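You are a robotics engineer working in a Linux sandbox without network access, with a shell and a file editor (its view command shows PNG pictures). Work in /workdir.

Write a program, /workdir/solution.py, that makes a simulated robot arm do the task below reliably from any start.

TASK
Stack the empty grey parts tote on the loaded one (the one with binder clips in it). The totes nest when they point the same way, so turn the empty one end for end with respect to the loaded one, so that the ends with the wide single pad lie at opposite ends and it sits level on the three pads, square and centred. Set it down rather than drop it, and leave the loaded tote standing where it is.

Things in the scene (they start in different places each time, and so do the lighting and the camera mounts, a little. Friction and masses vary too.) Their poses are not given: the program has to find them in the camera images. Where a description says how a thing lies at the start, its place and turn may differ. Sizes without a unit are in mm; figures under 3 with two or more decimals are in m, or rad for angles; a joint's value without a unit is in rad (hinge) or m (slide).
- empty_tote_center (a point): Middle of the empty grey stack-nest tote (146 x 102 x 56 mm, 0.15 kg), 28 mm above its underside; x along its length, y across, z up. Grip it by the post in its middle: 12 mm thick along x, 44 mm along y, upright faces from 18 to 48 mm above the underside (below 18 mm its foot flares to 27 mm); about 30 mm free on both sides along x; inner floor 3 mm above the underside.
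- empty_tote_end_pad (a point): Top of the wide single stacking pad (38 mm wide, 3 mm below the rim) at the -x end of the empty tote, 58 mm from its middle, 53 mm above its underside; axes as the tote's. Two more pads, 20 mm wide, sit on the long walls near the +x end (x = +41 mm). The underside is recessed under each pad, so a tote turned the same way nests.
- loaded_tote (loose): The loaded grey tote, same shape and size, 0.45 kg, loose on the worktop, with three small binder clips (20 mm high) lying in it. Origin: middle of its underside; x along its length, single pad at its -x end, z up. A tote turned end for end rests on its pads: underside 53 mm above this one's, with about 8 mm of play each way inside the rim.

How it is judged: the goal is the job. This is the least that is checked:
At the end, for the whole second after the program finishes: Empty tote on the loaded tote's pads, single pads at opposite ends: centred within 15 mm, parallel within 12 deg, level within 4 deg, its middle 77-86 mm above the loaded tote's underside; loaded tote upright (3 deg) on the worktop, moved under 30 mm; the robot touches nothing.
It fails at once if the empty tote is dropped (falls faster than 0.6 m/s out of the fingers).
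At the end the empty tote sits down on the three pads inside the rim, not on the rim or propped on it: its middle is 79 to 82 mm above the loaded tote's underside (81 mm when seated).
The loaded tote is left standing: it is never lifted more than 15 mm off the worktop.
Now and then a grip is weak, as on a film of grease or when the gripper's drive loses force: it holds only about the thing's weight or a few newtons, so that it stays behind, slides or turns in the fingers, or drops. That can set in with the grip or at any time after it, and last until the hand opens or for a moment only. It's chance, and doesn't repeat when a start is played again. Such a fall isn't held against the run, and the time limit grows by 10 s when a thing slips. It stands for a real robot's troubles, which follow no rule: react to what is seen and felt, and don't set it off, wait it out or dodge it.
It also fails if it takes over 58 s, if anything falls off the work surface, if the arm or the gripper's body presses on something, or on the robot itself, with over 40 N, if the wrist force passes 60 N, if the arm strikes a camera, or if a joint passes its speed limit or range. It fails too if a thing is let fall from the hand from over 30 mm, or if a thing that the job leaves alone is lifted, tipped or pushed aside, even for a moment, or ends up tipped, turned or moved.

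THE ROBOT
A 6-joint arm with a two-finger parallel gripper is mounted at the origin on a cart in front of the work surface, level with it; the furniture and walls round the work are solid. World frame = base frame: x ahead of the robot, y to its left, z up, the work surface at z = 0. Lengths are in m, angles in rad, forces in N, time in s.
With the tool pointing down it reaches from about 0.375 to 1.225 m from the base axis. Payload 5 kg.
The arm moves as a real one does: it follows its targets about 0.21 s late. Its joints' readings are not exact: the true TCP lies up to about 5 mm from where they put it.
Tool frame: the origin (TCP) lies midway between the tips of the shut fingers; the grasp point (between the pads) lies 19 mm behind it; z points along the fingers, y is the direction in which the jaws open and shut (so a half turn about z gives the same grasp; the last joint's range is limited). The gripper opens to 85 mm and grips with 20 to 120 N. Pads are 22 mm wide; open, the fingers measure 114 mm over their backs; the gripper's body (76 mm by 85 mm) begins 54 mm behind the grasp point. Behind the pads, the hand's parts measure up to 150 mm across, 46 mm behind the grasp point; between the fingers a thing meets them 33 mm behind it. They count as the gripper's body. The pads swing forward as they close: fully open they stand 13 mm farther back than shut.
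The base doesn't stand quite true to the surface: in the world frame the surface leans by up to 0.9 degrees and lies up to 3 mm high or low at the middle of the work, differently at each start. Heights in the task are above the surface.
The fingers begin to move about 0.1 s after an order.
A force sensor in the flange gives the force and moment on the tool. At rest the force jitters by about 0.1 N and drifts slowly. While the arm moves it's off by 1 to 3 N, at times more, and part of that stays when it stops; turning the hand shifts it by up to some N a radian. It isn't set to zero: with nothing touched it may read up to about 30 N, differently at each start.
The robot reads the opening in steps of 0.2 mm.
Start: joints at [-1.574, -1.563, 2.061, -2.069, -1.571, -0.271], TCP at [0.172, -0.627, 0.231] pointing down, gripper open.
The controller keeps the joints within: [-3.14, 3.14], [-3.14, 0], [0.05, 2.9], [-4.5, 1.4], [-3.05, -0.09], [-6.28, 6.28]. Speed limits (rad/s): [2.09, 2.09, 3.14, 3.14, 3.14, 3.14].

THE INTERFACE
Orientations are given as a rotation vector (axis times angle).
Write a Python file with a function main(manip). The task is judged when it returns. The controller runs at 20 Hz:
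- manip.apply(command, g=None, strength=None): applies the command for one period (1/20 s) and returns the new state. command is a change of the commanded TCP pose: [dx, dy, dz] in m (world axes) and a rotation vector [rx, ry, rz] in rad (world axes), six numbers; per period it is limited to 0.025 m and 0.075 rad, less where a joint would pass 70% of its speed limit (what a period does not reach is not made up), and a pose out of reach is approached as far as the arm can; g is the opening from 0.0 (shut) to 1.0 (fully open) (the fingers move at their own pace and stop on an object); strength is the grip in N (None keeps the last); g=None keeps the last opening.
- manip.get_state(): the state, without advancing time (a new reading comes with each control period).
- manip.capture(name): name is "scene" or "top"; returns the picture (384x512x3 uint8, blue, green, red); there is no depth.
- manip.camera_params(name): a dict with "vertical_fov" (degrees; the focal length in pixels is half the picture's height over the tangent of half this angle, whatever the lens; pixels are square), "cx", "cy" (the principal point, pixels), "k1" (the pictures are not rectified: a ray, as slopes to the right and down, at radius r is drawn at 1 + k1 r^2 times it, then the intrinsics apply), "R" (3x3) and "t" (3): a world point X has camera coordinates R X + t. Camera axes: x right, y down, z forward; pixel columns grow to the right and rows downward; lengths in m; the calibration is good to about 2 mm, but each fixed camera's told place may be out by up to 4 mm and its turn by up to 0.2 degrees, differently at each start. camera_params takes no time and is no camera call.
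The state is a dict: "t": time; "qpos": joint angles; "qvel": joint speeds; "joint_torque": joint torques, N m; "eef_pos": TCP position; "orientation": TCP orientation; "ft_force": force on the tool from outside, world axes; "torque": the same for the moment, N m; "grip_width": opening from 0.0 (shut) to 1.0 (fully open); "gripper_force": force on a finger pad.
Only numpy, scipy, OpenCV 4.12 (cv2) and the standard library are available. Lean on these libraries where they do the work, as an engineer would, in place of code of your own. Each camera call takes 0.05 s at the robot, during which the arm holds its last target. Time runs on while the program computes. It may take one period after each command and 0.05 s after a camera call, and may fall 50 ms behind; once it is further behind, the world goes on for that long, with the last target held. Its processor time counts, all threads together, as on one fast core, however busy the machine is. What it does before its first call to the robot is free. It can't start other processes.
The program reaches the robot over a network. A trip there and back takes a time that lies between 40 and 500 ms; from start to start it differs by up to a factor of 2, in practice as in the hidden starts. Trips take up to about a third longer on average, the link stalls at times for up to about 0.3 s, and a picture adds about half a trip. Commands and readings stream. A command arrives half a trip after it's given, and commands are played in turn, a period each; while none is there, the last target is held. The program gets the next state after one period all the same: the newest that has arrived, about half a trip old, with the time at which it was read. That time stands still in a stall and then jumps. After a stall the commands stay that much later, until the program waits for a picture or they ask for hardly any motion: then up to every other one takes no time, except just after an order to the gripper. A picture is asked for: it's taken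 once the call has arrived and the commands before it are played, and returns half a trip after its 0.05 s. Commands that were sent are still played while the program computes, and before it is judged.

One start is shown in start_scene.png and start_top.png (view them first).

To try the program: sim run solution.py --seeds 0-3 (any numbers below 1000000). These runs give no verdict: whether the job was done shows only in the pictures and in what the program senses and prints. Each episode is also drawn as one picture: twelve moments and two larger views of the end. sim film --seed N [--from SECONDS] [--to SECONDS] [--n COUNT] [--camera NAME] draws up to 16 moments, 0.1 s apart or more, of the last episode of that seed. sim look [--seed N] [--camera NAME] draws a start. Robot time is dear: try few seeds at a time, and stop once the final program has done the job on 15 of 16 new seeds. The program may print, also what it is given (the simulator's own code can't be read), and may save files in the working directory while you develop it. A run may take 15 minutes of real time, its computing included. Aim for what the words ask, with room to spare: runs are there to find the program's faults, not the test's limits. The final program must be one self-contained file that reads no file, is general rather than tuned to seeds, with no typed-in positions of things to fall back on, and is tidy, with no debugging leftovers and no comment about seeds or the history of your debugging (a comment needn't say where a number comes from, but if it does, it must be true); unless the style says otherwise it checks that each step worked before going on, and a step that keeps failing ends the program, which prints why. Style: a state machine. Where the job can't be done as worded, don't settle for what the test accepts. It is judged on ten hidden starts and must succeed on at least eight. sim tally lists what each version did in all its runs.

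View /workdir/start_scene.png

View /workdir/start_top.png

```bash
cd /workdir; ls -la; sim --help; sim run --help; sim look --help; sim film --help; nproc; python3 -V
```

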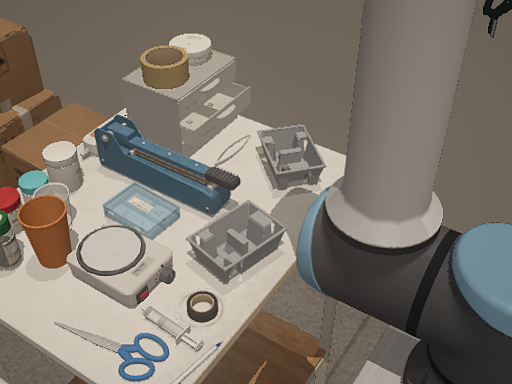

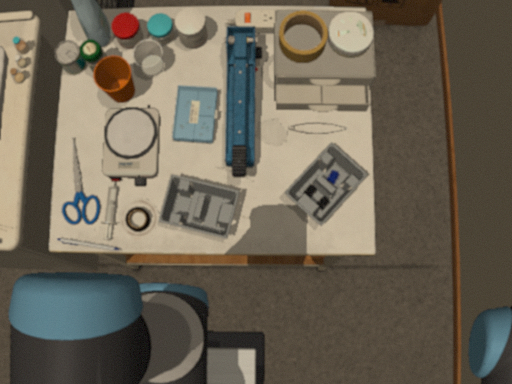

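```text
total 572
drwxr-xr-x  3 agent agent   4096 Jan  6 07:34 .
drwxr-xr-x 23 root  root    4096 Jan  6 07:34 ..
drwxr-xr-x  2 agent agent   4096 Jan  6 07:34 pics
-rw-r--r--  1 agent agent 258864 Jan  1  1970 start_scene.png
-rw-r--r--  1 agent agent 308553 Jan  1  1970 start_top.png
usage: sim [-h] {run,look,film,tally} ...

positional arguments:
  {run,look,film,tally}

options:
  -h, --help            show this help message and exit
usage: sim run [-h] [--seeds SEEDS] [--film] program

positional arguments:
  program

options:
  -h, --help     show this help message and exit
  --seeds SEEDS
  --film
usage: sim look [-h] [--seed SEED] [--camera CAMERA]

options:
  -h, --help       show this help message and exit
  --seed SEED
  --camera CAMERA
usage: sim film [-h] [--seed SEED] [--from START] [--to STOP] [--n N]
                [--camera CAMERA]

options:
  -h, --help       show this help message and exit
  --seed SEED
  --from START
  --to STOP
  --n N
  --camera CAMERA
4
Python 3.13.15
```

```bash
cd /workdir; mkdir -p data; cat > grab.py <<'E'
import pickle, time, numpy as np, os
def main(manip):
    d={}
    d['state']=manip.get_state()
    for n in ('scene','top'):
        d[n]=[manip.capture(n) for _ in range(2)]
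        d[n+'_p']=manip.camera_params(n)
        print(n,d[n+'_p'], manip.get_state()['t'])
    print(d['state'])
    k=len(os.listdir('data'))
    pickle.dump(d,open('data/%d_%d.pkl'%(k,time.time_ns()%100000),'wb'))
E
time sim run grab.py --seeds 0-7; ls data pics
```

```text
seed 0: ran (2.41 s)
  peaks (forces smoothed over 0.04 s; joint_speed as a share of its limit): {'wrist_N': 0.03, 'joint_speed': 0.0}
  printed:
    scene {'vertical_fov': 33.78481884298188, 'cx': 257.94481000225886, 'cy': 196.08694210074333, 'k1': -0.09084585049474171, 'R': array([[-0.8566139 , -0.5154103 , -0.02376649],
           [-0.31678876,  0.56174533, -0.76425589],
           [ 0.40725607, -0.64714326, -0.64447505]]), 't': array([0.29405501, 0.28748854, 0.89884167])} 0.4833
    top {'vertical_fov': 32.408103179143424, 'cx': 254.57434910175263, 'cy': 187.1647570967164, 'k1': -0.3011983866901352, 'R': array([[ 0.0040049 , -0.99997525, -0.0057843 ],
           [-0.98259751, -0.00286098, -0.18572546],
           [ 0.18570431,  0.00642745, -0.98258465]]), 't': array([-0.14775519,  0.48256505,  1.2905829 ])} 1.0333
    {'t': 0.0, 'qpos': array([-1.57400423, -1.5633022 ,  2.06120809, -2.06879851, -1.57080001,
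           -0.271011  ]), 'qvel': array([ 0.00158017, -0.0009353 , -0.00370545, -0.00111223, -0.00299097,
           -0.00010687]), 'joint_torque': array([-2.30569143e-01, -4.17985477e+01, -4.16641901e+01, -4.17079541e+00,
           -5.03954362e-03,  1.12135068e-02]), 'eef_pos': array([ 0.17198895, -0.62684854,  0.23134232]), 'orientation': array([ 2.49805997e+00, -1.90494213e+00,  8.67140808e-05]), 'ft_force': array([  4.46697252,   7.96882591, -13.30844349]), 'torque': array([ 0.27615507, -0.02466399,  0.07842676]), 'gripper_force': 0.0, 'grip_width': 0.9988992974238876}
seed 1: ran (2.95 s)
  peaks (forces smoothed over 0.04 s; joint_speed as a share of its limit): {'wrist_N': 0.03, 'joint_speed': 0.0}
  printed:
    scene {'vertical_fov': 33.78481884298188, 'cx': 257.94481000225886, 'cy': 196.08694210074333, 'k1': -0.09084585049474171, 'R': array([[-0.83143122, -0.55557957,  0.00731153],
           [-0.36363269,  0.53413669, -0.76319674],
           [ 0.42011116, -0.63720431, -0.64612482]]), 't': array([0.32738708, 0.29758552, 0.90076084])} 0.7167
    top {'vertical_fov': 32.408103179143424, 'cx': 254.57434910175263, 'cy': 187.1647570967164, 'k1': -0.3011983866901352, 'R': array([[-0.01907483, -0.99979988,  0.00602911],
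           [-0.98860063,  0.01795972, -0.14948663],
           [ 0.14934843, -0.00881181, -0.98874537]]), 't': array([-0.15696327,  0.45602793,  1.29929463])} 1.5333
    {'t': 0.0, 'qpos': array([-1.57399901, -1.56329741,  2.06120074, -2.06880361, -1.57079853,
           -0.2709974 ]), 'qvel': array([-0.00134245,  0.00060939, -0.00239115, -0.00056765,  0.0036123 ,
            0.00292184]), 'joint_torque': array([ 6.01584957e-01, -4.25231013e+01, -4.14416182e+01, -4.14765332e+00,
            5.06453729e-02,  2.60706070e-02]), 'eef_pos': array([ 0.17199263, -0.62685349,  0.2313445 ]), 'orientation': array([ 2.49804785e+00, -1.90494943e+00,  9.58315148e-05]), 'ft_force': array([ 1.01631266, -8.03660958, -3.44362555]), 'torque': array([ 0.02180014, -0.00344131,  0.02225326]), 'gripper_force': 0.0, 'grip_width': 0.9988992974238876}
seed 2: ran (2.32 s)
  peaks (forces smoothed over 0.04 s; joint_speed as a share of its limit): {'wrist_N': 0.03, 'joint_speed': 0.0}
  printed:
    scene {'vertical_fov': 33.78481884298188, 'cx': 257.94481000225886, 'cy': 196.08694210074333, 'k1': -0.09084585049474171, 'R': array([[-0.83706253, -0.54707826, -0.0056306 ],
           [-0.35127207,  0.54530054, -0.7610882 ],
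           [ 0.41944518, -0.63510054, -0.64862396]]), 't': array([0.29070977, 0.29888127, 0.90070769])} 0.4417
    top {'vertical_fov': 32.408103179143424, 'cx': 254.57434910175263, 'cy': 187.1647570967164, 'k1': -0.3011983866901352, 'R': array([[-0.02865856, -0.99942709, -0.01800522],
           [-0.98270893,  0.03146635, -0.18246377],
           [ 0.18292579,  0.01246474, -0.9830477 ]]), 't': array([-0.1445561 ,  0.47078634,  1.31544954])} 0.95
    {'t': 0.0, 'qpos': array([-1.57399197, -1.5632972 ,  2.06120426, -2.06879922, -1.57080409,
           -0.2709932 ]), 'qvel': array([-0.00154834, -0.00167331,  0.00194115,  0.00111453,  0.00115825,
           -0.00226859]), 'joint_torque': array([-4.21532668e-01, -4.17045517e+01, -4.17105622e+01, -4.17529307e+00,
           -8.51915828e-03, -2.02183151e-02]), 'eef_pos': array([ 0.17199544, -0.62684904,  0.23134166]), 'orientation': array([ 2.49805302e+00, -1.90494778e+00,  8.11795390e-05]), 'ft_force': array([ -0.33949746,  -2.70094075, -11.53796121]), 'torque': array([ 0.05044566, -0.17635828,  0.04048036]), 'gripper_force': 0.0, 'grip_width': 0.9988992974238876}
seed 3: ran (2.62 s)
  peaks (forces smoothed over 0.04 s; joint_speed as a share of its limit): {'wrist_N': 0.04, 'joint_speed': 0.0}
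  printed:
    scene {'vertical_fov': 33.78481884298188, 'cx': 257.94481000225886, 'cy': 196.08694210074333, 'k1': -0.09084585049474171, 'R': array([[-0.82818933, -0.5604403 ,  0.00301677],
           [-0.35985149,  0.52762764, -0.76949072],
           [ 0.42966188, -0.6383696 , -0.63865087]]), 't': array([0.29979538, 0.30038134, 0.90032691])} 0.5667
    top {'vertical_fov': 32.408103179143424, 'cx': 254.57434910175263, 'cy': 187.1647570967164, 'k1': -0.3011983866901352, 'R': array([[-0.01228998, -0.9998697 , -0.01046617],
           [-0.98296583,  0.01400042, -0.18325436],
           [ 0.18337702,  0.00803569, -0.98300982]]), 't': array([-0.15082726,  0.46578022,  1.30552371])} 1.225
    {'t': 0.0, 'qpos': array([-1.57399713, -1.56329813,  2.06119896, -2.06879948, -1.57079153,
           -0.27100029]), 'qvel': array([-0.00160626,  0.00165932,  0.00030147,  0.00199065, -0.00056569,
           -0.00173223]), 'joint_torque': array([-7.65154442e-01, -4.21981882e+01, -4.15790778e+01, -4.13167505e+00,
           -2.05317150e-02, -3.96182226e-03]), 'eef_pos': array([ 0.17199584, -0.62685295,  0.23134556]), 'orientation': array([ 2.49805678e+00, -1.90494683e+00,  1.03061265e-04]), 'ft_force': array([3.8950103 , 0.28269098, 0.94649316]), 'torque': array([-0.00801214, -0.04944236,  0.03535922]), 'gripper_force': 0.0, 'grip_width': 0.9988992974238876}
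seed 4: ran (2.69 s)
  peaks (forces smoothed over 0.04 s; joint_speed as a share of its limit): {'wrist_N': 0.03, 'joint_speed': 0.0}
  printed:
    scene {'vertical_fov': 33.78481884298188, 'cx': 257.94481000225886, 'cy': 196.08694210074333, 'k1': -0.09084585049474171, 'R': array([[-0.83828435, -0.54503184,  0.01482063],
           [-0.36277904,  0.53726679, -0.76140381],
           [ 0.40702668, -0.64364951, -0.64810847]]), 't': array([0.31177694, 0.30471289, 0.9246353 ])} 0.5917
    top {'vertical_fov': 32.408103179143424, 'cx': 254.57434910175263, 'cy': 187.1647570967164, 'k1': -0.3011983866901352, 'R': array([[-0.03113531, -0.9994949 ,  0.0063666 ],
           [-0.98336231,  0.02949101, -0.17924521],
           [ 0.17896692, -0.01184153, -0.98378383]]), 't': array([-0.1534478 ,  0.49362389,  1.28493786])} 1.3
    {'t': 0.0, 'qpos': array([-1.57399789, -1.56329721,  2.06120269, -2.06879524, -1.57079736,
           -0.2710006 ]), 'qvel': array([-0.00033558,  0.00089104, -0.00107382, -0.0016298 , -0.00206888,
            0.00062043]), 'joint_torque': array([ 4.94540194e-01, -4.27045315e+01, -4.14254628e+01, -4.13782829e+00,
           -1.05064467e-02, -1.53040276e-02]), 'eef_pos': array([ 0.17199369, -0.62684979,  0.23134216]), 'orientation': array([ 2.49805919e+00, -1.90494956e+00,  8.73304185e-05]), 'ft_force': array([-10.03215772,  -1.11047571,  -2.87857084]), 'torque': array([-0.05367615,  0.27849426,  0.0872812 ]), 'gripper_force': 0.0, 'grip_width': 0.9988992974238876}
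seed 5: ran (2.55 s)
  peaks (forces smoothed over 0.04 s; joint_speed as a share of its limit): {'wrist_N': 0.03, 'joint_speed': 0.0}
  printed:
    scene {'vertical_fov': 33.78481884298188, 'cx': 257.94481000225886, 'cy': 196.08694210074333, 'k1': -0.09084585049474171, 'R': array([[-0.83276341, -0.55336931, -0.01695586],
           [-0.33640144,  0.53009882, -0.77835038],
           [ 0.43970349, -0.64247774, -0.62760114]]), 't': array([0.32840628, 0.30816833, 0.89670741])} 0.5417
    top {'vertical_fov': 32.408103179143424, 'cx': 254.57434910175263, 'cy': 187.1647570967164, 'k1': -0.3011983866901352, 'R': array([[-0.01826166, -0.99975729, -0.01232369],
           [-0.98116434,  0.02029007, -0.19210635],
           [ 0.19230977,  0.00858339, -0.98129673]]), 't': array([-0.15259302,  0.4770249 ,  1.31198018])} 1.1667
    {'t': 0.0, 'qpos': array([-1.57399665, -1.56330269,  2.06120128, -2.06880734, -1.57079649,
           -0.27100714]), 'qvel': array([ 0.00084355,  0.00360694, -0.0013636 , -0.00342453,  0.00182023,
           -0.00022274]), 'joint_torque': array([-3.86379806e-01, -4.15935237e+01, -4.17987025e+01, -4.15624545e+00,
           -3.53987840e-02,  1.30341878e-02]), 'eef_pos': array([ 0.1719947 , -0.6268536 ,  0.23134792]), 'orientation': array([ 2.49805499e+00, -1.90493097e+00,  1.06419992e-04]), 'ft_force': array([ 1.56698813, -9.27959072, -1.90720384]), 'torque': array([-0.63604444, -0.0488883 , -0.29017041]), 'gripper_force': 0.0, 'grip_width': 0.9988992974238876}
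seed 6: ran (2.93 s)
  peaks (forces smoothed over 0.04 s; joint_speed as a share of its limit): {'wrist_N': 0.06, 'joint_speed': 0.0}
  printed:
    scene {'vertical_fov': 33.78481884298188, 'cx': 257.94481000225886, 'cy': 196.08694210074333, 'k1': -0.09084585049474171, 'R': array([[-0.84929919, -0.52782695, -0.00946491],
           [-0.33342164,  0.55021958, -0.76556412],
           [ 0.40929315, -0.64703718, -0.64328998]]), 't': array([0.32826338, 0.30646394, 0.92395121])} 0.7
    top {'vertical_fov': 32.408103179143424, 'cx': 254.57434910175263, 'cy': 187.1647570967164, 'k1': -0.3011983866901352, 'R': array([[ 0.02276952, -0.99973012, -0.0046091 ],
           [-0.98582473, -0.02168578, -0.16637106],
           [ 0.16622621,  0.00833195, -0.98605245]]), 't': array([-0.17751626,  0.45876315,  1.32542778])} 1.5167
    {'t': 0.0, 'qpos': array([-1.57400471, -1.56330353,  2.0612012 , -2.06880181, -1.57080596,
           -0.27099414]), 'qvel': array([-1.92525659e-03,  2.82528801e-03,  5.78123237e-05, -1.75619400e-03,
           -1.28337795e-03,  9.31725242e-04]), 'joint_torque': array([ 3.92605462e-01, -4.23172205e+01, -4.15361687e+01, -4.12201856e+00,
            4.55485759e-02,  1.25201449e-02]), 'eef_pos': array([ 0.17198691, -0.62685338,  0.23134783]), 'orientation': array([ 2.49803330e+00, -1.90495605e+00,  9.01944016e-05]), 'ft_force': array([-3.90507983, 10.80024222,  1.15127792]), 'torque': array([ 0.3356728 ,  0.1494556 , -0.29836029]), 'gripper_force': 0.0, 'grip_width': 0.9988992974238876}
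seed 7: ran (2.58 s)
  peaks (forces smoothed over 0.04 s; joint_speed as a share of its limit): {'wrist_N': 0.03, 'joint_speed': 0.0}
  printed:
    scene {'vertical_fov': 33.78481884298188, 'cx': 257.94481000225886, 'cy': 196.08694210074333, 'k1': -0.09084585049474171, 'R': array([[-0.83250523, -0.55355265, -0.02268254],
           [-0.32844428,  0.52610102, -0.78443743],
           [ 0.44616072, -0.64559831, -0.61979305]]), 't': array([0.30055801, 0.31344754, 0.88640481])} 0.55
    top {'vertical_fov': 32.408103179143424, 'cx': 254.57434910175263, 'cy': 187.1647570967164, 'k1': -0.3011983866901352, 'R': array([[-0.01655973, -0.99978391,  0.01256641],
           [-0.98450354,  0.0141096 , -0.17479617],
           [ 0.17458109, -0.01526625, -0.98452445]]), 't': array([-0.17430932,  0.46354725,  1.28384654])} 1.1917
    {'t': 0.0, 'qpos': array([-1.57400281, -1.56329702,  2.06120015, -2.06880964, -1.5707973 ,
           -0.27100514]), 'qvel': array([-0.00120577,  0.00030023, -0.00107309,  0.00128143,  0.00149496,
           -0.00214585]), 'joint_torque': array([-6.75258026e-01, -4.15641185e+01, -4.17734633e+01, -4.11465214e+00,
           -3.90951049e-02, -3.89658048e-02]), 'eef_pos': array([ 0.1719906 , -0.62685625,  0.23134535]), 'orientation': array([ 2.49804823e+00, -1.90494196e+00,  1.03282564e-04]), 'ft_force': array([ 2.30842276, -7.54847659,  0.76249952]), 'torque': array([-0.17446333, -0.06286095, -0.06961502]), 'gripper_force': 0.0, 'grip_width': 0.9988992974238876}
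8 run
data:
0_52927.pkl
1_15023.pkl
2_17370.pkl
3_20770.pkl
4_60911.pkl
5_49474.pkl
6_34921.pkl
7_2097.pkl

pics:

real	0m18.695s
user	0m0.025s
sys	0m0.007s
```

```bash
cd /workdir; ls -R run 8 2>/dev/null; cat > v.py <<'E'
import pickle,glob,cv2,numpy as np
D=[pickle.load(open(f,'rb')) for f in sorted(glob.glob('data/*.pkl'))]
cv2.imwrite('a.png',np.vstack([np.hstack([d['top'][0] for d in D[i:i+4]]) for i in (0,4)]))
cv2.imwrite('b.png',np.vstack([np.hstack([d['scene'][0] for d in D[i:i+4]]) for i in (0,4)]))
for d in D:
  for n in ('scene','top'):
    p=d[n+'_p']; print(n,-p['R'].T@p['t'], np.std(d[n][0].astype(float)-d[n][1]),end=' ')
  print()
E
python3 v.py
```

View /workdir/a.png

View /workdir/b.png

```text
scene [-0.0294666   0.56810082  0.81333247] 0.7594171105038607 top [ 0.21787352 -0.17568396  1.37644833] 2.9851511747953863 
scene [-0.03045614  0.58426924  0.8052308 ] 0.8043721140472984 top [ 0.21658933 -0.16781952  1.3671203 ] 3.0554630901629563 
scene [-0.02309398  0.57174297  0.8059845 ] 0.7075775419488027 top [ 0.23509215 -0.15466608  1.3568769 ] 2.93331416902153 
scene [0.00199199 0.59690692 0.80672653] 0.765310973470401 top [ 0.25378783 -0.15367285  1.35378797] 2.9922021830916345 
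scene [-0.00445007  0.6013573   0.82665279] 0.7581982993783327 top [ 0.25067211 -0.15271213  1.35355774] 3.0109500668845213 
scene [-0.01713238  0.59448484  0.80820594] 0.8300493704508319 top [ 0.21294661 -0.17349609  1.37720086] 3.173003622207248 
scene [-0.04231284  0.57373107  0.80208494] 0.8204022990781931 top [ 0.22934207 -0.1612126   1.34719503] 3.2844894953202988 
scene [0.00280863 0.60247459 0.83209333] 0.7360552751995985 top [ 0.23598118 -0.17856311  1.38244803] 3.131466320396181
```

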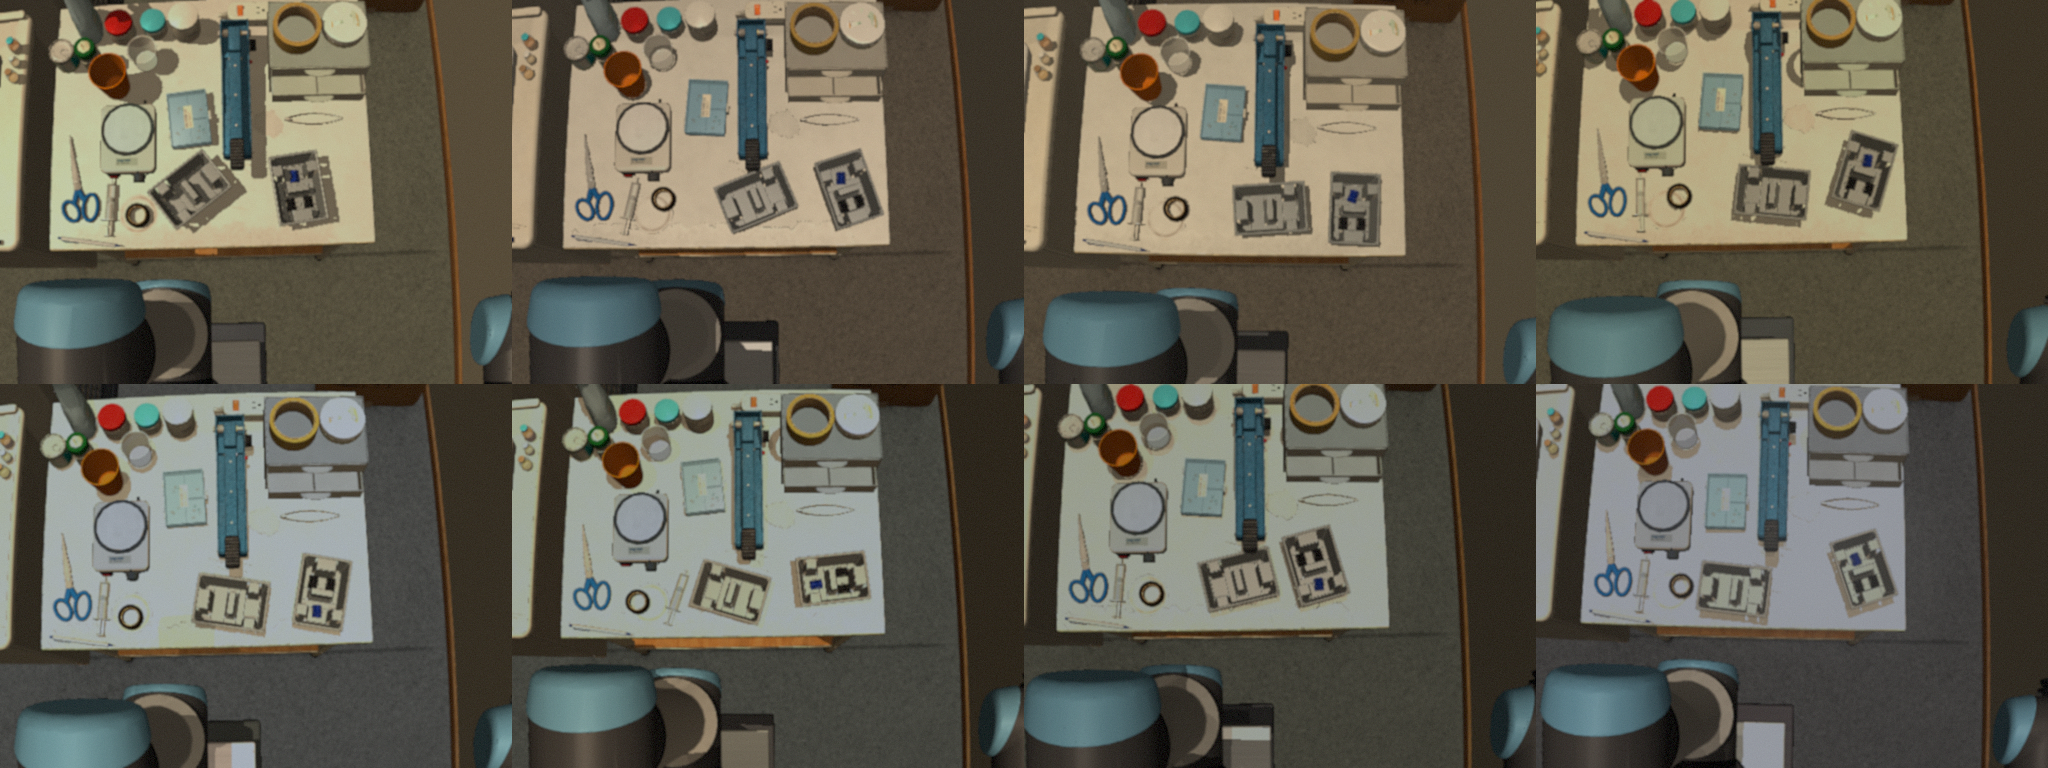

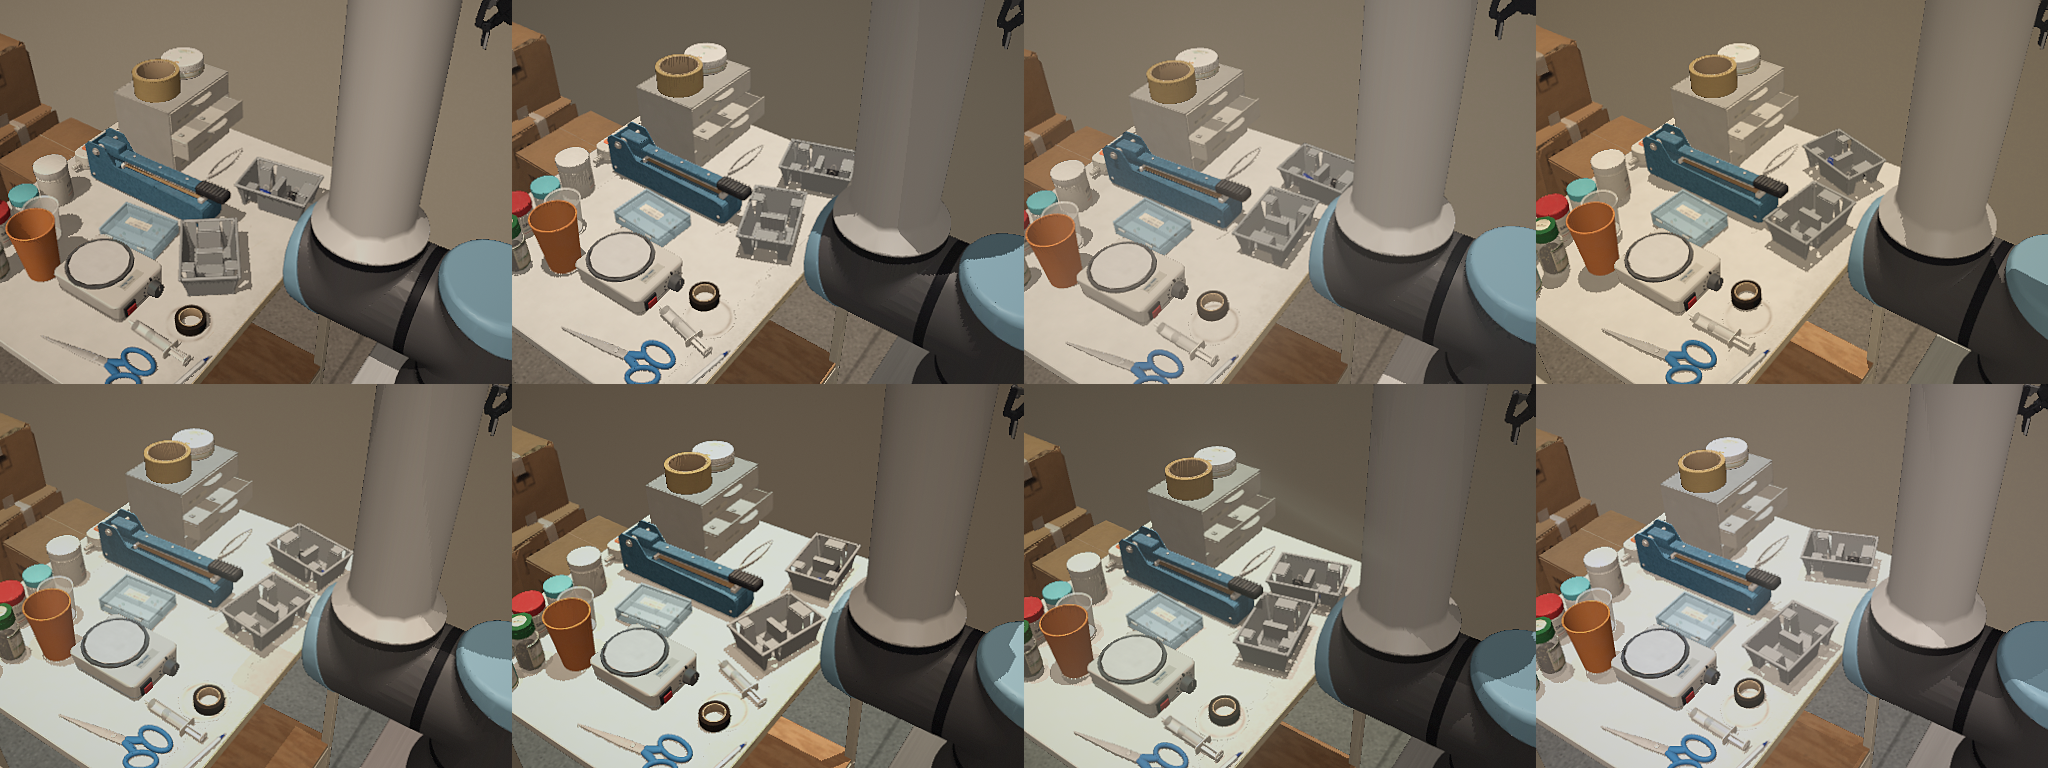

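```bash
cd /workdir; cat > v2.py <<'E'
import pickle,glob,cv2,numpy as np
D=[pickle.load(open(f,'rb')) for f in sorted(glob.glob('data/*.pkl'))]
def z(im,x,y,w,h,s): return cv2.resize(im[y:y+h,x:x+w],None,fx=s,fy=s,interpolation=cv2.INTER_CUBIC)
T=[z(np.clip(np.mean(d['top'],0)*1.3,0,255).astype(np.uint8),140,135,245,115,4) for d in D]
cv2.imwrite('a.png',np.vstack([np.hstack(T[i:i+2]) for i in (0,2,4,6)]))
T=[z(D[i]['scene'][0],170,115,200,190,5) for i in (0,3,5,7)]
cv2.imwrite('b.png',np.vstack([np.hstack(T[i:i+2]) for i in (0,2)]))
E
python3 v2.py; sim look --seed 0 --camera foo; sim look --seed 0; ls -R . | head -50
```

View /workdir/a.png

View /workdir/b.png

```text
picture: /workdir/pics/look_2.png
.:
a.png
b.png
data
grab.py
pics
start_scene.png
start_top.png
v.py
v2.py

./data:
0_52927.pkl
1_15023.pkl
2_17370.pkl
3_20770.pkl
4_60911.pkl
5_49474.pkl
6_34921.pkl
7_2097.pkl

./pics:
look_2.png
refused: cameras: scene, top
```

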